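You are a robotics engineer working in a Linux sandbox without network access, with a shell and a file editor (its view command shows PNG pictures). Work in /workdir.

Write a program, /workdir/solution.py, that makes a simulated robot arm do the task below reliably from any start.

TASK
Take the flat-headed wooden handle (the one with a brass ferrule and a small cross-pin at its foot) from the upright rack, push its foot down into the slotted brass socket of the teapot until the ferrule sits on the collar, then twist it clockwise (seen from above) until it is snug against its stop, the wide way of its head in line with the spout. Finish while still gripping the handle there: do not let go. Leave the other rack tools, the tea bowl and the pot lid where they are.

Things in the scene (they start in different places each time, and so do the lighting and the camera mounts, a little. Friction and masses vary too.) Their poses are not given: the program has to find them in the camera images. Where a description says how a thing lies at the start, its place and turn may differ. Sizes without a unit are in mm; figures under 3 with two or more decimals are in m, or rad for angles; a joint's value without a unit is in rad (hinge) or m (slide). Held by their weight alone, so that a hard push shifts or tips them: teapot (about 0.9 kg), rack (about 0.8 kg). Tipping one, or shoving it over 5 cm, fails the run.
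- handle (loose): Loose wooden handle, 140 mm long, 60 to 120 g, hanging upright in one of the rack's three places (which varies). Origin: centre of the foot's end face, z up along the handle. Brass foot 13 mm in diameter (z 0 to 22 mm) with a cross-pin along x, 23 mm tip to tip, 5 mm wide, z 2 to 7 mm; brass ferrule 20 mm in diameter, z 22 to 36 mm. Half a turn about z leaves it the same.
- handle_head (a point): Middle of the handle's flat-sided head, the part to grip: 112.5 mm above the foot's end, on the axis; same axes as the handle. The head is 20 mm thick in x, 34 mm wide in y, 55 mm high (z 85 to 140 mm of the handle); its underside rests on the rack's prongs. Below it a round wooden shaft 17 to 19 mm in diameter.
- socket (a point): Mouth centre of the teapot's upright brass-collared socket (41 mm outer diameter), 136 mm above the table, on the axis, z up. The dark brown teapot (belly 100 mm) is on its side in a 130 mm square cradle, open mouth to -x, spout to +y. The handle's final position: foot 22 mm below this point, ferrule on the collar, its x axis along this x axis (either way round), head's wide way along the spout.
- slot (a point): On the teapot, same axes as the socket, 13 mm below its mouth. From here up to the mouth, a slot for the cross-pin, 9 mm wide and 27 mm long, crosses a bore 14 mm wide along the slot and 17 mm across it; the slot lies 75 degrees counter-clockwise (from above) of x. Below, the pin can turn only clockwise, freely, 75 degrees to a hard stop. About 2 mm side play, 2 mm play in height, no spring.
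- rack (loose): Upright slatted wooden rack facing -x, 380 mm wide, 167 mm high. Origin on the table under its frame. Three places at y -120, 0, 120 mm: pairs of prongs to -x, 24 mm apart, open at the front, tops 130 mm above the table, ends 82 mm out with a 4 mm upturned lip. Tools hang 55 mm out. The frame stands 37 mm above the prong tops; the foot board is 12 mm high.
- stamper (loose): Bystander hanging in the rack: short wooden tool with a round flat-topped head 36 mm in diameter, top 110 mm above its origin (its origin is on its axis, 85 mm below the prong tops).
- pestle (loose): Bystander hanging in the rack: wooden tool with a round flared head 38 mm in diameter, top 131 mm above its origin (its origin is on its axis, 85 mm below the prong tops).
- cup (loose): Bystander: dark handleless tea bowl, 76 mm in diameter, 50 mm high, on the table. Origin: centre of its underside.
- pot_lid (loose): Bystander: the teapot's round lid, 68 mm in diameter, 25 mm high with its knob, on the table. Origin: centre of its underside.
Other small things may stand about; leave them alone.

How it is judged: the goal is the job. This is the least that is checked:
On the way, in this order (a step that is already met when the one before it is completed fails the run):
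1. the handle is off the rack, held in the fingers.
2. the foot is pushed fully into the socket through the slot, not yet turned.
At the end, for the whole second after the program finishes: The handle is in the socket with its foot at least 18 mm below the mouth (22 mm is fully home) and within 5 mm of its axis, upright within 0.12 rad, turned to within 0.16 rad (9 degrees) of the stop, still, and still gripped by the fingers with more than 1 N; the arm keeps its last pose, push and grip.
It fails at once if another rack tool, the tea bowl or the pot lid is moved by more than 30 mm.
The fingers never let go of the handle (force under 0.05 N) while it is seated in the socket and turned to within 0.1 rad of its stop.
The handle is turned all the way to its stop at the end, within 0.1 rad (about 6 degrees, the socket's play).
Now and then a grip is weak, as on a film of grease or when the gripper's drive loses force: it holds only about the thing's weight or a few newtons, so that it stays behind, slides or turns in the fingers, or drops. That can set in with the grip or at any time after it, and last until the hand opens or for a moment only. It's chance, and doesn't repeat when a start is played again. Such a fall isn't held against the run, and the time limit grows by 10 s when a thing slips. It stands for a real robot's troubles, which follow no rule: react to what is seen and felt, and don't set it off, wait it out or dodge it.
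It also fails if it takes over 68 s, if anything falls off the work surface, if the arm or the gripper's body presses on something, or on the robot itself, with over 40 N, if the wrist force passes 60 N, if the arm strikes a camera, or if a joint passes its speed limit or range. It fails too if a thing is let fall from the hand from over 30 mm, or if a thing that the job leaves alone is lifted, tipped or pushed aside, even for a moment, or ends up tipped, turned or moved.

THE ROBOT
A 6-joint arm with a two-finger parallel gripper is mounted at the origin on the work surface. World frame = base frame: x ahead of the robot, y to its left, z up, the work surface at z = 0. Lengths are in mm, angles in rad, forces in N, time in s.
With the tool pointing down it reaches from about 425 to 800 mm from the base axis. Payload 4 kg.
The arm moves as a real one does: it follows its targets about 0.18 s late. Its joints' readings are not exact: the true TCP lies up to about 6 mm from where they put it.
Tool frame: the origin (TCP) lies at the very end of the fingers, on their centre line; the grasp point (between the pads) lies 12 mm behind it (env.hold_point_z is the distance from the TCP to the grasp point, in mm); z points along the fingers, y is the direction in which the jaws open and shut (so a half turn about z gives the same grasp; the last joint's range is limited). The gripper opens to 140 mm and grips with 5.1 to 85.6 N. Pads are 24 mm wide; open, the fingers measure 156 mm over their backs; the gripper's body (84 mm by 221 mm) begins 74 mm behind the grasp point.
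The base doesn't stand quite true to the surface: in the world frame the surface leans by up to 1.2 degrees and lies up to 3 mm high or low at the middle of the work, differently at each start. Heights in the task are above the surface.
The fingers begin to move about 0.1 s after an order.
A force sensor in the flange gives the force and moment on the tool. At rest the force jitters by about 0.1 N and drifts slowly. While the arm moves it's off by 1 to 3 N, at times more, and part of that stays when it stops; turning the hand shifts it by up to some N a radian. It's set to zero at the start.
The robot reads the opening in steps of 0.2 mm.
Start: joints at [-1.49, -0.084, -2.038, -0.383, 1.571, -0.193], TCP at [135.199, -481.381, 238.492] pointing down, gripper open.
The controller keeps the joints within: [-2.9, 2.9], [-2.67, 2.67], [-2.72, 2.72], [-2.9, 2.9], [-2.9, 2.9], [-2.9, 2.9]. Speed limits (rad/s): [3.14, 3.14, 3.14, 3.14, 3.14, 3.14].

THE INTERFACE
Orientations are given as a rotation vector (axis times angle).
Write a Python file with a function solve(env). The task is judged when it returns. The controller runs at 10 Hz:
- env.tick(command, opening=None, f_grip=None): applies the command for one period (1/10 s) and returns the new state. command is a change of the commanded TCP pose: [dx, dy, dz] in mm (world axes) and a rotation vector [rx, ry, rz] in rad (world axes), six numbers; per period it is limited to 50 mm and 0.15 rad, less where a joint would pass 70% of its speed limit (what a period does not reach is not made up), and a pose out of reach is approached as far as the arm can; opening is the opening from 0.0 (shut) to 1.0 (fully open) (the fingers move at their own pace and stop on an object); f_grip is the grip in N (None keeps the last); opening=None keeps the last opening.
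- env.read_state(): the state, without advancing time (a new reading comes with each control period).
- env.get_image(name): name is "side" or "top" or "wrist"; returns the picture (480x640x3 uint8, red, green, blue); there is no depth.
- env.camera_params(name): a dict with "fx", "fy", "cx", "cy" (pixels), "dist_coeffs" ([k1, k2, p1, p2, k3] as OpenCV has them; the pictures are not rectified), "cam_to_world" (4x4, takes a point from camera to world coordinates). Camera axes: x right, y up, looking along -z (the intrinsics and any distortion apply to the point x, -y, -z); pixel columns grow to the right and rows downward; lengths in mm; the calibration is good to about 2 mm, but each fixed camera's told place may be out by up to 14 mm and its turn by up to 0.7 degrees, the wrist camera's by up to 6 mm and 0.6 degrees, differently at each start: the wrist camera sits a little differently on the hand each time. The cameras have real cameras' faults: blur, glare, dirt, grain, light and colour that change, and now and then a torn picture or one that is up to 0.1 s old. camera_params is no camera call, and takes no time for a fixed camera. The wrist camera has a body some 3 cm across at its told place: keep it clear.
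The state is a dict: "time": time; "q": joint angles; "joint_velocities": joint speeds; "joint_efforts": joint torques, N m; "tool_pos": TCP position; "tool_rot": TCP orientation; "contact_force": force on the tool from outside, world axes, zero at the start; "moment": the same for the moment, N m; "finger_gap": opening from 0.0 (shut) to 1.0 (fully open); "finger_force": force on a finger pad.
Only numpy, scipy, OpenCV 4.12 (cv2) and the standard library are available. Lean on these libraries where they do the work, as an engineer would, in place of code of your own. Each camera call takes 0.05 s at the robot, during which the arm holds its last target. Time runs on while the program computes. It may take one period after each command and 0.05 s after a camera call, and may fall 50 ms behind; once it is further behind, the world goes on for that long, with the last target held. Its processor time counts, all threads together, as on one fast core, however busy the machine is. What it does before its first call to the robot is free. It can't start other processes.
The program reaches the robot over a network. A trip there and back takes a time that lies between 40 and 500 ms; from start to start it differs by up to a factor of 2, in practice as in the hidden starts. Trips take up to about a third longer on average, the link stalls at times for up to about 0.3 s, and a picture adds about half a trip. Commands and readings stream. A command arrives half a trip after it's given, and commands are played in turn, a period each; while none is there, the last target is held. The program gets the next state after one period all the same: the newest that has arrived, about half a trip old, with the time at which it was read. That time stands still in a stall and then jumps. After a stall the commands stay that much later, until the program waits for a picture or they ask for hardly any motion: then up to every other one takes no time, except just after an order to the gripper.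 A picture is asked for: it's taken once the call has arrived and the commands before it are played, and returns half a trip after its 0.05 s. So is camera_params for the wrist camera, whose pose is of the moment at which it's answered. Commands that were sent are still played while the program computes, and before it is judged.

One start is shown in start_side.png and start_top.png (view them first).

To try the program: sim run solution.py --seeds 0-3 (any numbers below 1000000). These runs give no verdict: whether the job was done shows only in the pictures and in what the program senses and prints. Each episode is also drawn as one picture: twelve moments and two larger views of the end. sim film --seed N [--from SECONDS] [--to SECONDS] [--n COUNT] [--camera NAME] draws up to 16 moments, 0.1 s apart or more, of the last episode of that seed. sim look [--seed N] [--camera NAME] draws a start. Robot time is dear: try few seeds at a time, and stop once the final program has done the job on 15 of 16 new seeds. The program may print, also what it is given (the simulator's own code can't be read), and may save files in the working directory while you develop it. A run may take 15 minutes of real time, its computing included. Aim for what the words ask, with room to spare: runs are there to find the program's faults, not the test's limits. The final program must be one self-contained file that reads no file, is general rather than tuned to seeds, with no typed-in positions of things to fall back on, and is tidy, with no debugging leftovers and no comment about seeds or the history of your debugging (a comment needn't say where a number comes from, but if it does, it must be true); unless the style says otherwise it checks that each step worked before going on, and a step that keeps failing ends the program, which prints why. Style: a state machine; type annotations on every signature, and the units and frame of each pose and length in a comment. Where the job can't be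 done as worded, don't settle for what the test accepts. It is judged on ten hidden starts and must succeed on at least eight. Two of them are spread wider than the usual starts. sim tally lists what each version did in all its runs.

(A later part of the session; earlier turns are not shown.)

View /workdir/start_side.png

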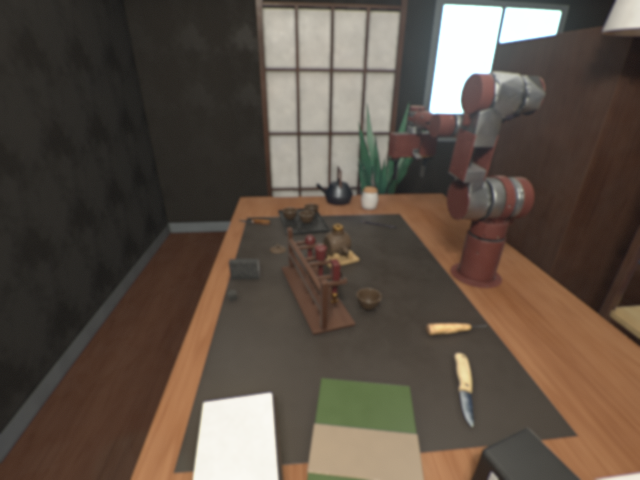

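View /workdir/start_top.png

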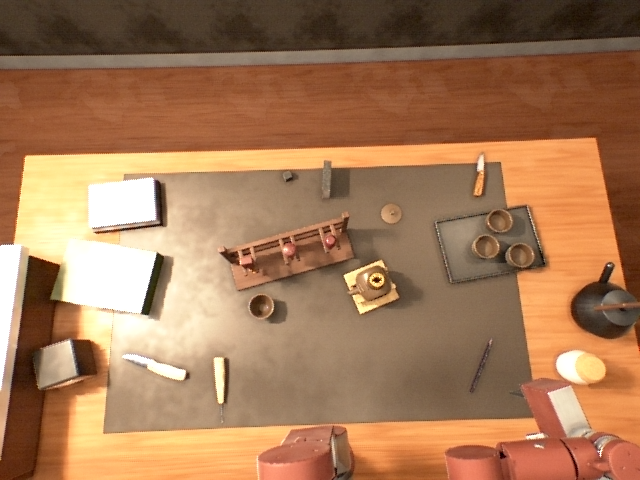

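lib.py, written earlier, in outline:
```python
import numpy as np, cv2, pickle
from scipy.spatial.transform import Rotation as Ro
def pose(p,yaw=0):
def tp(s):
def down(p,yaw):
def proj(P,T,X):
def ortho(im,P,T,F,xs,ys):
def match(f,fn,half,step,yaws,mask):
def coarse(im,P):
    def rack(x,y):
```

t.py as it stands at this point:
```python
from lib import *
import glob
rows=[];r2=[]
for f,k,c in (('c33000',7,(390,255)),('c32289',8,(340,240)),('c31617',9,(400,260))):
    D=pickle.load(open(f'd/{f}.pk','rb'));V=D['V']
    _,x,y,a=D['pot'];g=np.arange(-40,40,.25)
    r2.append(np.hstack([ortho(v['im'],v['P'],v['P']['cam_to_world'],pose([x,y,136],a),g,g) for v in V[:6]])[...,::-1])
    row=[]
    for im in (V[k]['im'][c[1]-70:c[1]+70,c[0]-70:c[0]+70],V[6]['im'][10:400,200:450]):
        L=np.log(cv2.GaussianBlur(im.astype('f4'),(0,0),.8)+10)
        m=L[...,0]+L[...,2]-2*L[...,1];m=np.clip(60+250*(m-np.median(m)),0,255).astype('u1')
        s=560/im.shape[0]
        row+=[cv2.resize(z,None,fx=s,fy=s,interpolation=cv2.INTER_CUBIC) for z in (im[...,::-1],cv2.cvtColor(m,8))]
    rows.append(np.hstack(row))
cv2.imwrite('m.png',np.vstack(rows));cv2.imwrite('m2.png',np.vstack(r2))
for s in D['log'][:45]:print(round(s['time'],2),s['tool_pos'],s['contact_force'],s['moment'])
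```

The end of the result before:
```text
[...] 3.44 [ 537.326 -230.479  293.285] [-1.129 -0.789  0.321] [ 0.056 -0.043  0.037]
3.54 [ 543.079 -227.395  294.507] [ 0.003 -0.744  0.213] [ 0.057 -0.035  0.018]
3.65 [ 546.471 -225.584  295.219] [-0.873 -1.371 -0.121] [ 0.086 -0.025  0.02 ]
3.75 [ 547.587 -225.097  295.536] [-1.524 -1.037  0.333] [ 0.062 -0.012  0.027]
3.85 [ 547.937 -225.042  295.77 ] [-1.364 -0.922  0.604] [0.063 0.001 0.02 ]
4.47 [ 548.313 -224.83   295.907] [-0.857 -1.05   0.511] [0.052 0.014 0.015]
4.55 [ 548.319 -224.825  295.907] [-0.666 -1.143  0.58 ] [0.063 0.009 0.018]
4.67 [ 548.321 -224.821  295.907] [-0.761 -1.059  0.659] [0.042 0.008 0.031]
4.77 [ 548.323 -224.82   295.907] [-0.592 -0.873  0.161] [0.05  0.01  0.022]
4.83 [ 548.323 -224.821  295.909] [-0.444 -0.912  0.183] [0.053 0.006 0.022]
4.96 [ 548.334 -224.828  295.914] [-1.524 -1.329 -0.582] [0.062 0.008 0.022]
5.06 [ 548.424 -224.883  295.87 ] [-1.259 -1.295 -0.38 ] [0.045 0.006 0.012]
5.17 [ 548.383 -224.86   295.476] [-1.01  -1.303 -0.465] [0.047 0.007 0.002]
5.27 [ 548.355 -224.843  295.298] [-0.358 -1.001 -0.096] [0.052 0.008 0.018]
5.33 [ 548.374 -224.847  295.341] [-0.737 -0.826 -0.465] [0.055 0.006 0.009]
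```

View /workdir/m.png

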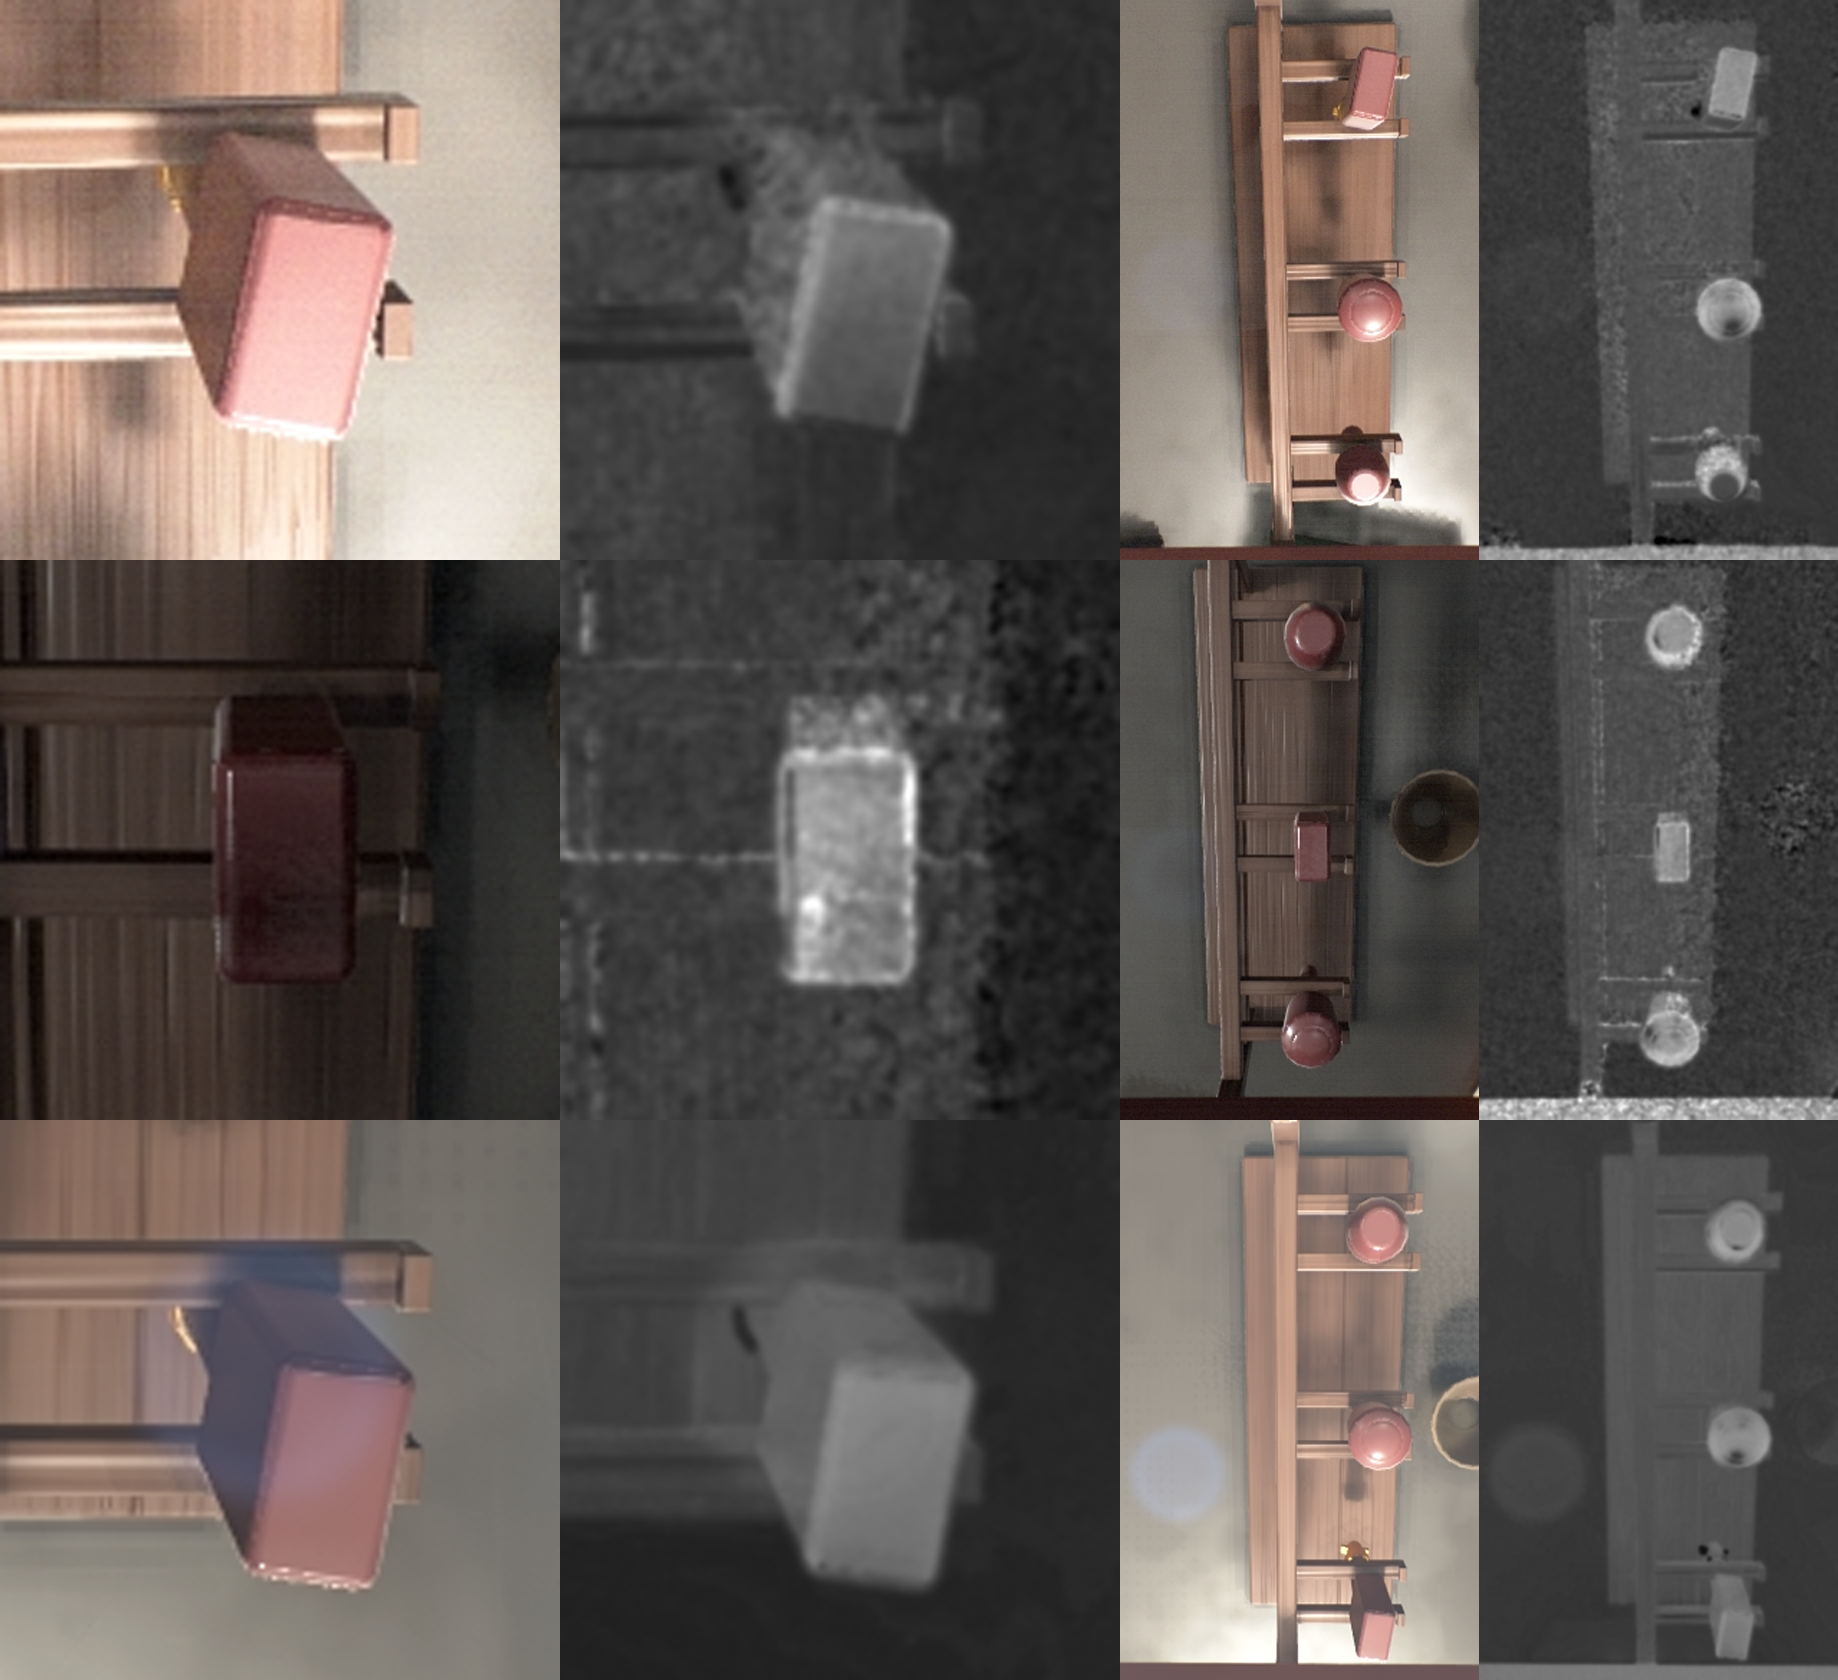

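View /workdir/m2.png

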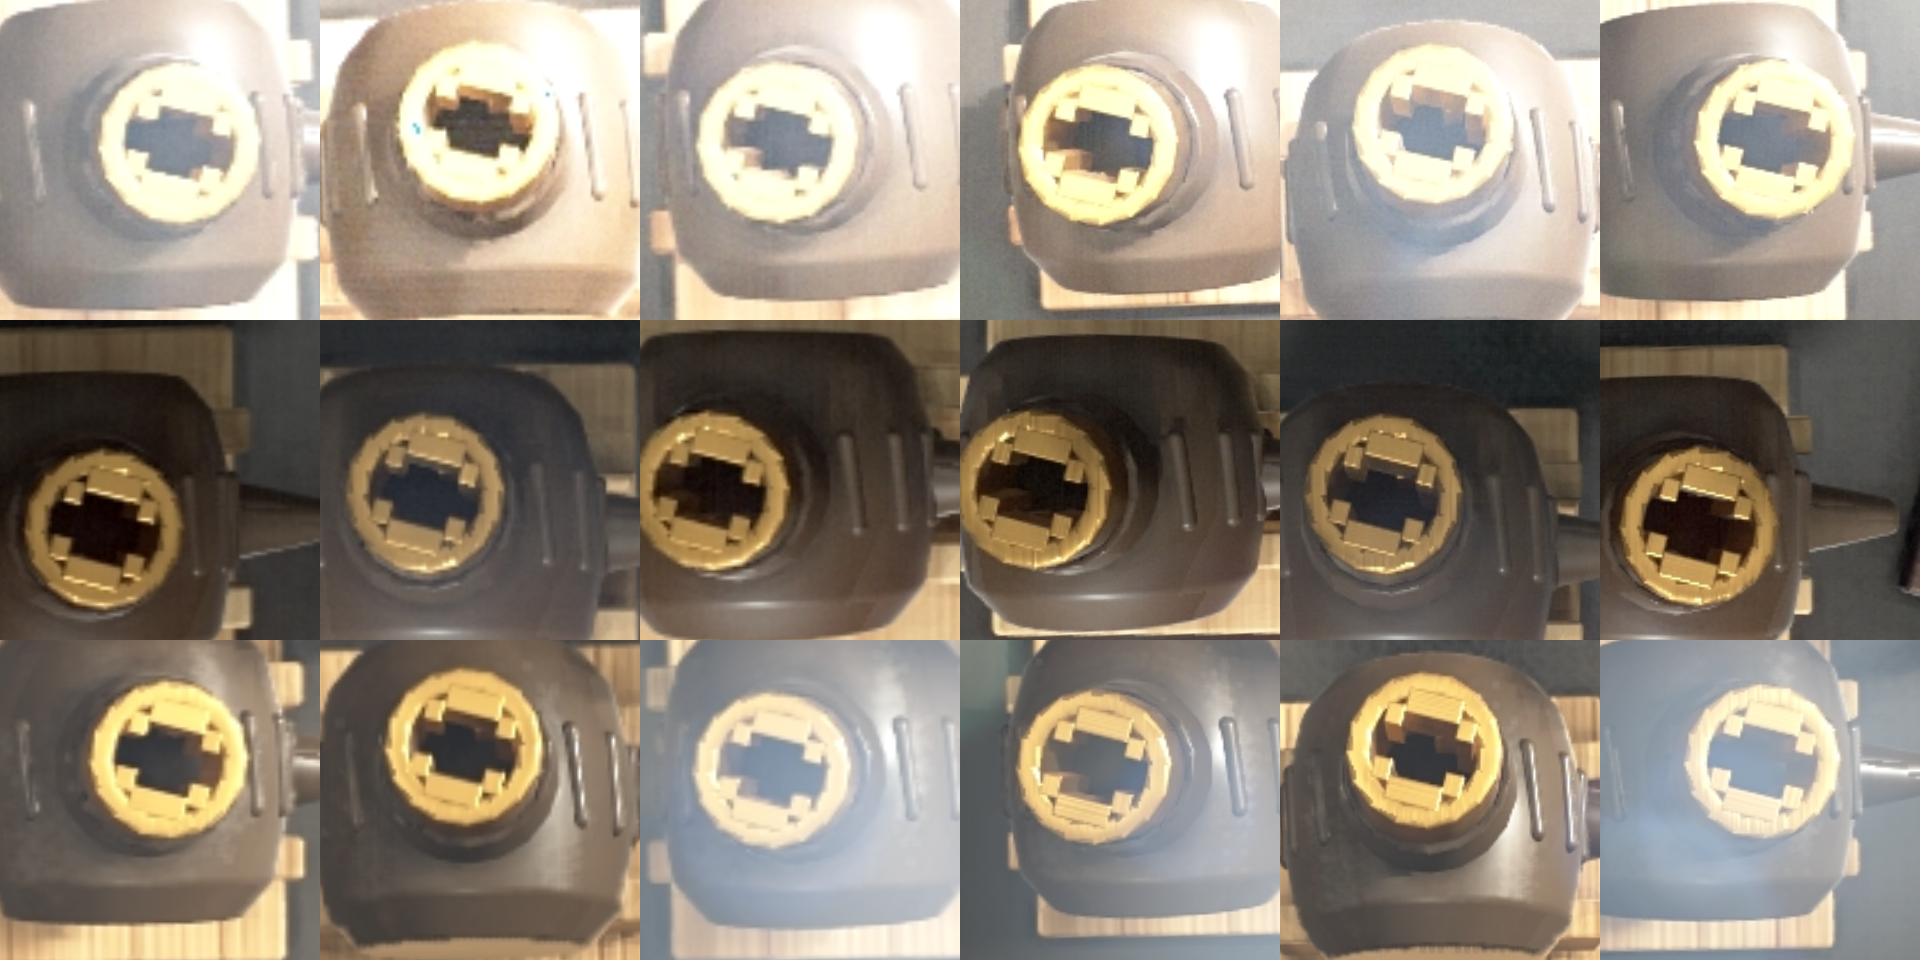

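```bash
cd /workdir; cat > lib2.py <<'E'
from lib import *
from scipy.optimize import minimize, least_squares
from scipy.ndimage import map_coordinates
def poly(c,step=1.):
    c=np.array(c,float);out=[]
    for a,b in zip(c,np.roll(c,-1,0)):
        L=np.linalg.norm(b-a);n=max(int(L/step),1);t=(b-a)/L
        out+=[[*(a+(b-a)*(k+.5)/n),-t[1],t[0]] for k in range(n)]
    return np.array(out)
def rect(w,h,s=1.):return poly([(w,h),(-w,h),(-w,-h),(w,-h)],s)
th=np.linspace(0,2*np.pi,120,endpoint=False)
q=np.array([(13.5,4.5),(7,4.5),(7,8.5)])
cross=np.vstack([q,(q*[-1,1])[::-1],-q,(q*[1,-1])[::-1]])
COL=np.vstack([np.c_[20.5*np.cos(th),20.5*np.sin(th),-np.cos(th),-np.sin(th)],poly(cross)*[1,1,-1,-1]])
HEAD=rect(10,17)
def grad(f,sig):
    f=cv2.GaussianBlur(f,(0,0),sig);g=np.dstack(np.gradient(f));m=np.hypot(g[...,0],g[...,1])
    return g/np.hypot(m,np.percentile(m,90)+1e-6)[...,None]
def field(o,key,sig):
    L=np.log(o+10)
    a=grad(key(o,L),sig);b=grad(L.sum(2),sig)
    return np.dstack([a,b[...,0]**2-b[...,1]**2,2*b[...,0]*b[...,1]])
def place(O,x,y,a,s,w):
    c,n=np.cos(a),np.sin(a);R=np.array([[c,n],[-n,c]])
    N=O[:,2:]@R
    return O[:,:2]@R*s+[x,y],np.c_[N*w,(1-w)*(N[:,0]**2-N[:,1]**2),(1-w)*2*N[:,0]*N[:,1]]
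def find(im,P,T,F,O,key,w,reach,turn,res=.5):
    rad=np.hypot(*O[:,:2].T).max();h=int(rad/res)+2;H=h+int(reach/res)
    g=np.arange(-H,H+1)*res
    f=field(ortho(im.astype('f4'),P,T,F,g,g),key,1.5)
    fb=cv2.GaussianBlur(f,(0,0),1)
    best=(-9,)
    for a in np.linspace(-turn,turn,2*int(turn*rad/res/3)+1):
        p,v=place(O,0,0,a,1,w);t=np.zeros((2*h+1,2*h+1,4),'f4');i=np.round(p/res).astype(int)+h
        np.add.at(t,(i[:,0],i[:,1]),v)
        _,s,_,l=cv2.minMaxLoc(cv2.matchTemplate(fb,t,cv2.TM_CCORR))
        if s>best[0]:best=(s,(l[1]+h-H)*res,(l[0]+h-H)*res,a*rad,0)
    def cost(z):
        p,v=place(O,z[0],z[1],z[2]/rad,1+z[3]/rad,w)
        return -(cv2.remap(f,(p[None,:,::-1]/res+H).astype('f4'),None,cv2.INTER_CUBIC)[0]*v).sum()/len(O)
    z=np.array(best[1:]);r=minimize(cost,z,method='Nelder-Mead',options=dict(initial_simplex=np.vstack([z,z+np.eye(4)*res]),xatol=.02,fatol=1e-3))
    z=r.x
    return F@pose([z[0],z[1],0],z[2]/rad),-r.fun,1+z[3]/rad
brass=lambda o,L:o[...,0]+o[...,1]-o[...,2]
mag=lambda o,L:L[...,0]+L[...,2]-2*L[...,1]
def yaw(F):return np.arctan2(F[1,0],F[0,0])
def calib(obs,M,X0,P):
    def mount(z):
        N=M.copy();N[:3,3]+=z[3:6];N[:3,:3]=Ro.from_rotvec(z[6:9]).as_matrix()@M[:3,:3];return N
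    def res(z):
        N=mount(z)
        return np.r_[np.concatenate([(proj(P,T@N,z[:3])-u)/.3 for T,u in obs]),z[3:6]/3,z[6:9]/.006,(z[2]-136)/5]
    r=least_squares(res,np.r_[X0,np.zeros(6)],x_scale=[1]*6+[.003]*3)
    return r.x,mount(r.x),r.fun[:-7]*.3
E
cat > t.py <<'E'
from lib2 import *
import time
rows=[]
for f in ('c33000','c32289','c31617'):
    D=pickle.load(open(f'd/{f}.pk','rb'));V=D['V']
    _,x,y,a=D['pot'];obs=[];M=np.linalg.inv(tp(V[0]['s']))@V[0]['P']['cam_to_world'];P=V[0]['P']
    for v in V[:6]:
        t=time.process_time();T=tp(v['s'])
        F,s,sc=find(v['im'],P,T@M,pose([x,y,136],a+1.309),COL,brass,1,40,.25)
        print(F[:3,3],np.degrees(yaw(F))-75,s,sc,time.process_time()-t);obs.append((T,proj(P,T@M,F[:3,3])))
    for sub in ((0,3,5),(2,3,4,0),(2,3,5,0),range(6)):
        z,N,r=calib([obs[i] for i in sub],M,F[:3,3],P);print(z[:6],np.degrees(z[6:]),r)
    _,x,y,a=D['rack']
    for v in V[6:]:
        o=[]
        for k in (-120,0,120):
            F,s,sc=find(v['im'],P,tp(v['s'])@N,pose([x,y,184],a)@pose([-20,k,0]),HEAD,mag,.5,30,.5)
            o.append(np.r_[F[:2,3],np.degrees(yaw(F)),s,sc])
        print(*o)
    rows.append(ortho(V[6]['im'],P,tp(V[6]['s'])@N,pose([x,y,130],a),np.arange(-80,80,.25),np.arange(-200,200,.25))[...,::-1])
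cv2.imwrite('m.png',np.vstack(rows))
E
python3 t.py
```

View /workdir/m.png

```text
[ 534.041 -233.899  136.   ] -22.16688976522952 0.7769497236116583 0.9716953090107242 0.16346407099999993
[ 527.14  -236.484  136.   ] -21.934230572774553 0.6562523875743224 0.9817536220950616 0.17517628899999993
[ 529.437 -242.967  136.   ] -21.788105490945682 0.8236143643598326 0.9837842030104018 0.19391769000000014
[ 529.997 -243.273  136.   ] -21.830729238515246 0.8618595502840544 0.9705825896406105 0.19245482899999988
[ 526.753 -238.061  136.   ] -21.55402875217242 0.7652770544273424 0.9673234069573073 0.18175942099999975
[ 532.527 -234.496  136.   ] -22.04017576559989 0.8003156945415598 0.9685366147555725 0.18231537000000042
[ 531.314 -238.862  135.536    2.479   -2.439   -0.138] [-0.469  0.517  0.029] [ 0.196 -0.129 -0.007 -0.007 -0.143  0.083]
[ 531.412 -238.821  137.187    2.518   -2.786    0.493] [-0.515  0.352  0.033] [-0.111  0.533  0.469 -0.132 -0.646  0.165  0.338 -0.603]
[ 531.453 -238.757  136.805    2.676   -2.111    0.326] [-0.401  0.345  0.026] [-0.115  0.445  0.074 -0.323 -0.198  0.357  0.278 -0.516]
[ 531.438 -238.875  137.125    2.576   -2.758    0.468] [-0.524  0.335  0.033] [ 0.176 -0.729  0.206  0.163 -0.156  0.503  0.434 -0.138 -0.696  0.006  0.087  0.159]
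[551.873 119.584  -9.712   0.552   0.993] [557.499 234.503 -27.487   0.281   1.004] [584.045 361.804  -1.86    0.306   1.124]
[553.01  117.905  -9.25    0.592   0.949] [573.3   272.466   1.975   0.226   1.03 ] [571.68  334.438   1.202   0.269   1.015]
[552.488 120.233 -10.021   0.486   0.957] [555.306 272.417   0.4     0.308   0.954] [590.136 390.362   1.004   0.259   1.002]
[598.172 154.605   0.054   0.386   0.957] [555.75  240.02  -28.019   0.307   1.036] [559.176 345.313  -1.034   0.252   1.034]
[553.461 125.691 -12.652   0.365   0.978] [558.982 236.331 -37.652   0.339   0.991] [573.014 339.65   -6.514   0.377   0.943]
[551.616 119.072  -9.652   0.449   1.014] [559.019 236.292 -36.109   0.318   0.997] [572.85  339.617  -8.426   0.361   0.941]
[568.466 -97.056 136.   ] 20.522939327038017 0.8954228015207836 0.9563011042131676 0.16714928999999934
[559.748 -99.816 136.   ] 20.53758498980416 0.8525647295636977 0.9555287230847411 0.16263661000000074
[ 562.228 -108.326  136.   ] 20.461829465083653 0.8296296673923093 0.9545353579142163 0.1683461399999988
[ 561.775 -107.941  136.   ] 20.448513407398593 0.8556027323600528 0.9506135668215383 0.12201971
[ 560.114 -100.198  136.   ] 20.24167344564124 0.8893237793768316 0.9545668110553801 0.1802404700000011
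[568.165 -98.442 136.   ] 20.738993125055273 0.8956507310882686 0.9539332525230297 0.17967134999999956
[ 565.072 -103.213  134.256    2.042    3.11    -0.59 ] [-0.352  0.471 -0.057] [ 0.061 -0.122  0.009 -0.006 -0.033  0.08 ]
[ 565.107 -102.967  135.32     2.795    3.703   -0.166] [-0.18   0.257 -0.067] [-0.431  0.17   0.469  0.172 -0.432 -0.135  0.414 -0.238]
[ 565.136 -103.025  135.026    2.083    3.965   -0.3  ] [-0.136  0.384 -0.067] [-0.436  0.236  0.316 -0.174 -0.27   0.218  0.407 -0.318]
[ 565.106 -103.08   135.394    2.412    3.759   -0.153] [-0.171  0.299 -0.066] [ 0.454 -0.494  0.016  0.233 -0.478  0.187  0.378  0.095 -0.261 -0.36  -0.087  0.306]
[456.304  78.75    6.46    0.285   1.017] [451.388 191.932   4.284   0.579   0.991] [437.373 303.67   15.709   0.257   1.021]
[457.385  60.952 -17.102   0.301   0.973] [415.957 234.347   5.49    0.29    1.005] [426.18  356.466   4.962   0.405   0.982]
[454.512  84.147  27.391   0.332   1.014] [451.314 191.456   5.643   0.533   0.974] [439.618 360.251   4.697   0.365   0.954]
[457.626 118.383   4.954   0.468   0.925] [451.324 191.291   4.934   0.502   0.997] [437.371 305.665  29.596   0.374   1.046]
[463.246  92.025 -24.02    0.348   1.008] [452.282 191.863   4.944   0.493   0.979] [443.178 307.566  -0.705   0.31    0.986]
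[469.136  89.663 -31.748   0.426   1.008] [452.347 191.89    4.602   0.48    0.983] [443.391 307.725   0.572   0.362   0.982]
[ 539.161 -214.483  136.   ] -19.337400155609032 0.87298358473969 0.9464197370864 0.15378129999999857
[ 533.895 -219.113  136.   ] -18.654903723053785 0.887172382180663 0.9426753311788173 0.17405331199999985
[ 538.349 -224.123  136.   ] -19.03959629266987 0.8638484137907113 0.9424624647106 0.18132728000000142
[ 537.821 -223.382  136.   ] -19.265722643016055 0.8885210683608519 0.928385574589363 0.15060373000000027
[ 534.747 -219.325  136.   ] -18.623951262831504 0.9005258562240325 0.935368143332689 0.1306037290000006
[ 538.89  -216.079  136.   ] -18.760950296398505 0.8782080183763024 0.9350448519807417 0.16338928000000053
[ 538.216 -219.633  133.009    2.429   -0.495   -1.044] [0.09  0.558 0.007] [-0.023 -0.151 -0.001 -0.007  0.015  0.1  ]
[ 538.517 -219.559  135.126    2.252   -0.076   -0.265] [0.198 0.419 0.001] [-0.172  0.316  0.401 -0.147 -0.367  0.212  0.117 -0.425]
[ 538.45  -219.586  134.901    2.028    0.157   -0.358] [ 0.236  0.465 -0.001] [-0.245  0.366  0.17  -0.265 -0.108  0.339  0.156 -0.488]
[ 538.468 -219.627  135.069    1.977   -0.125   -0.293] [0.18  0.458 0.002] [ 0.078 -0.584  0.13   0.111 -0.266  0.351  0.325 -0.226 -0.262  0.04  -0.026  0.261]
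[476.372  -5.087 -30.569   0.302   1.018] [472.75   98.001  29.527   0.336   1.006] [486.058 224.388 -11.085   0.52    0.93 ]
[472.532 -33.598 -29.399   0.338   1.042] [503.278 133.378  -2.685   0.217   1.048] [527.127 241.969  -3.405   0.287   0.965]
[480.837  -2.076 -38.239   0.317   1.025] [473.767  97.271  24.165   0.325   1.006] [513.616 191.078  -0.159   0.22    1.063]
[484.871  13.078  -1.313   0.348   0.99 ] [474.416 106.067  34.77    0.36    0.974] [484.943 226.271 -10.832   0.636   0.928]
[484.806   1.802 -31.037   0.368   1.018] [475.523 102.632  17.018   0.36    0.991] [503.854 226.517  26.175   0.241   0.99 ]
[484.999   1.725 -34.345   0.382   1.022] [476.332 103.779  10.246   0.336   0.995] [484.887 223.66  -10.942   0.653   0.97 ]
```

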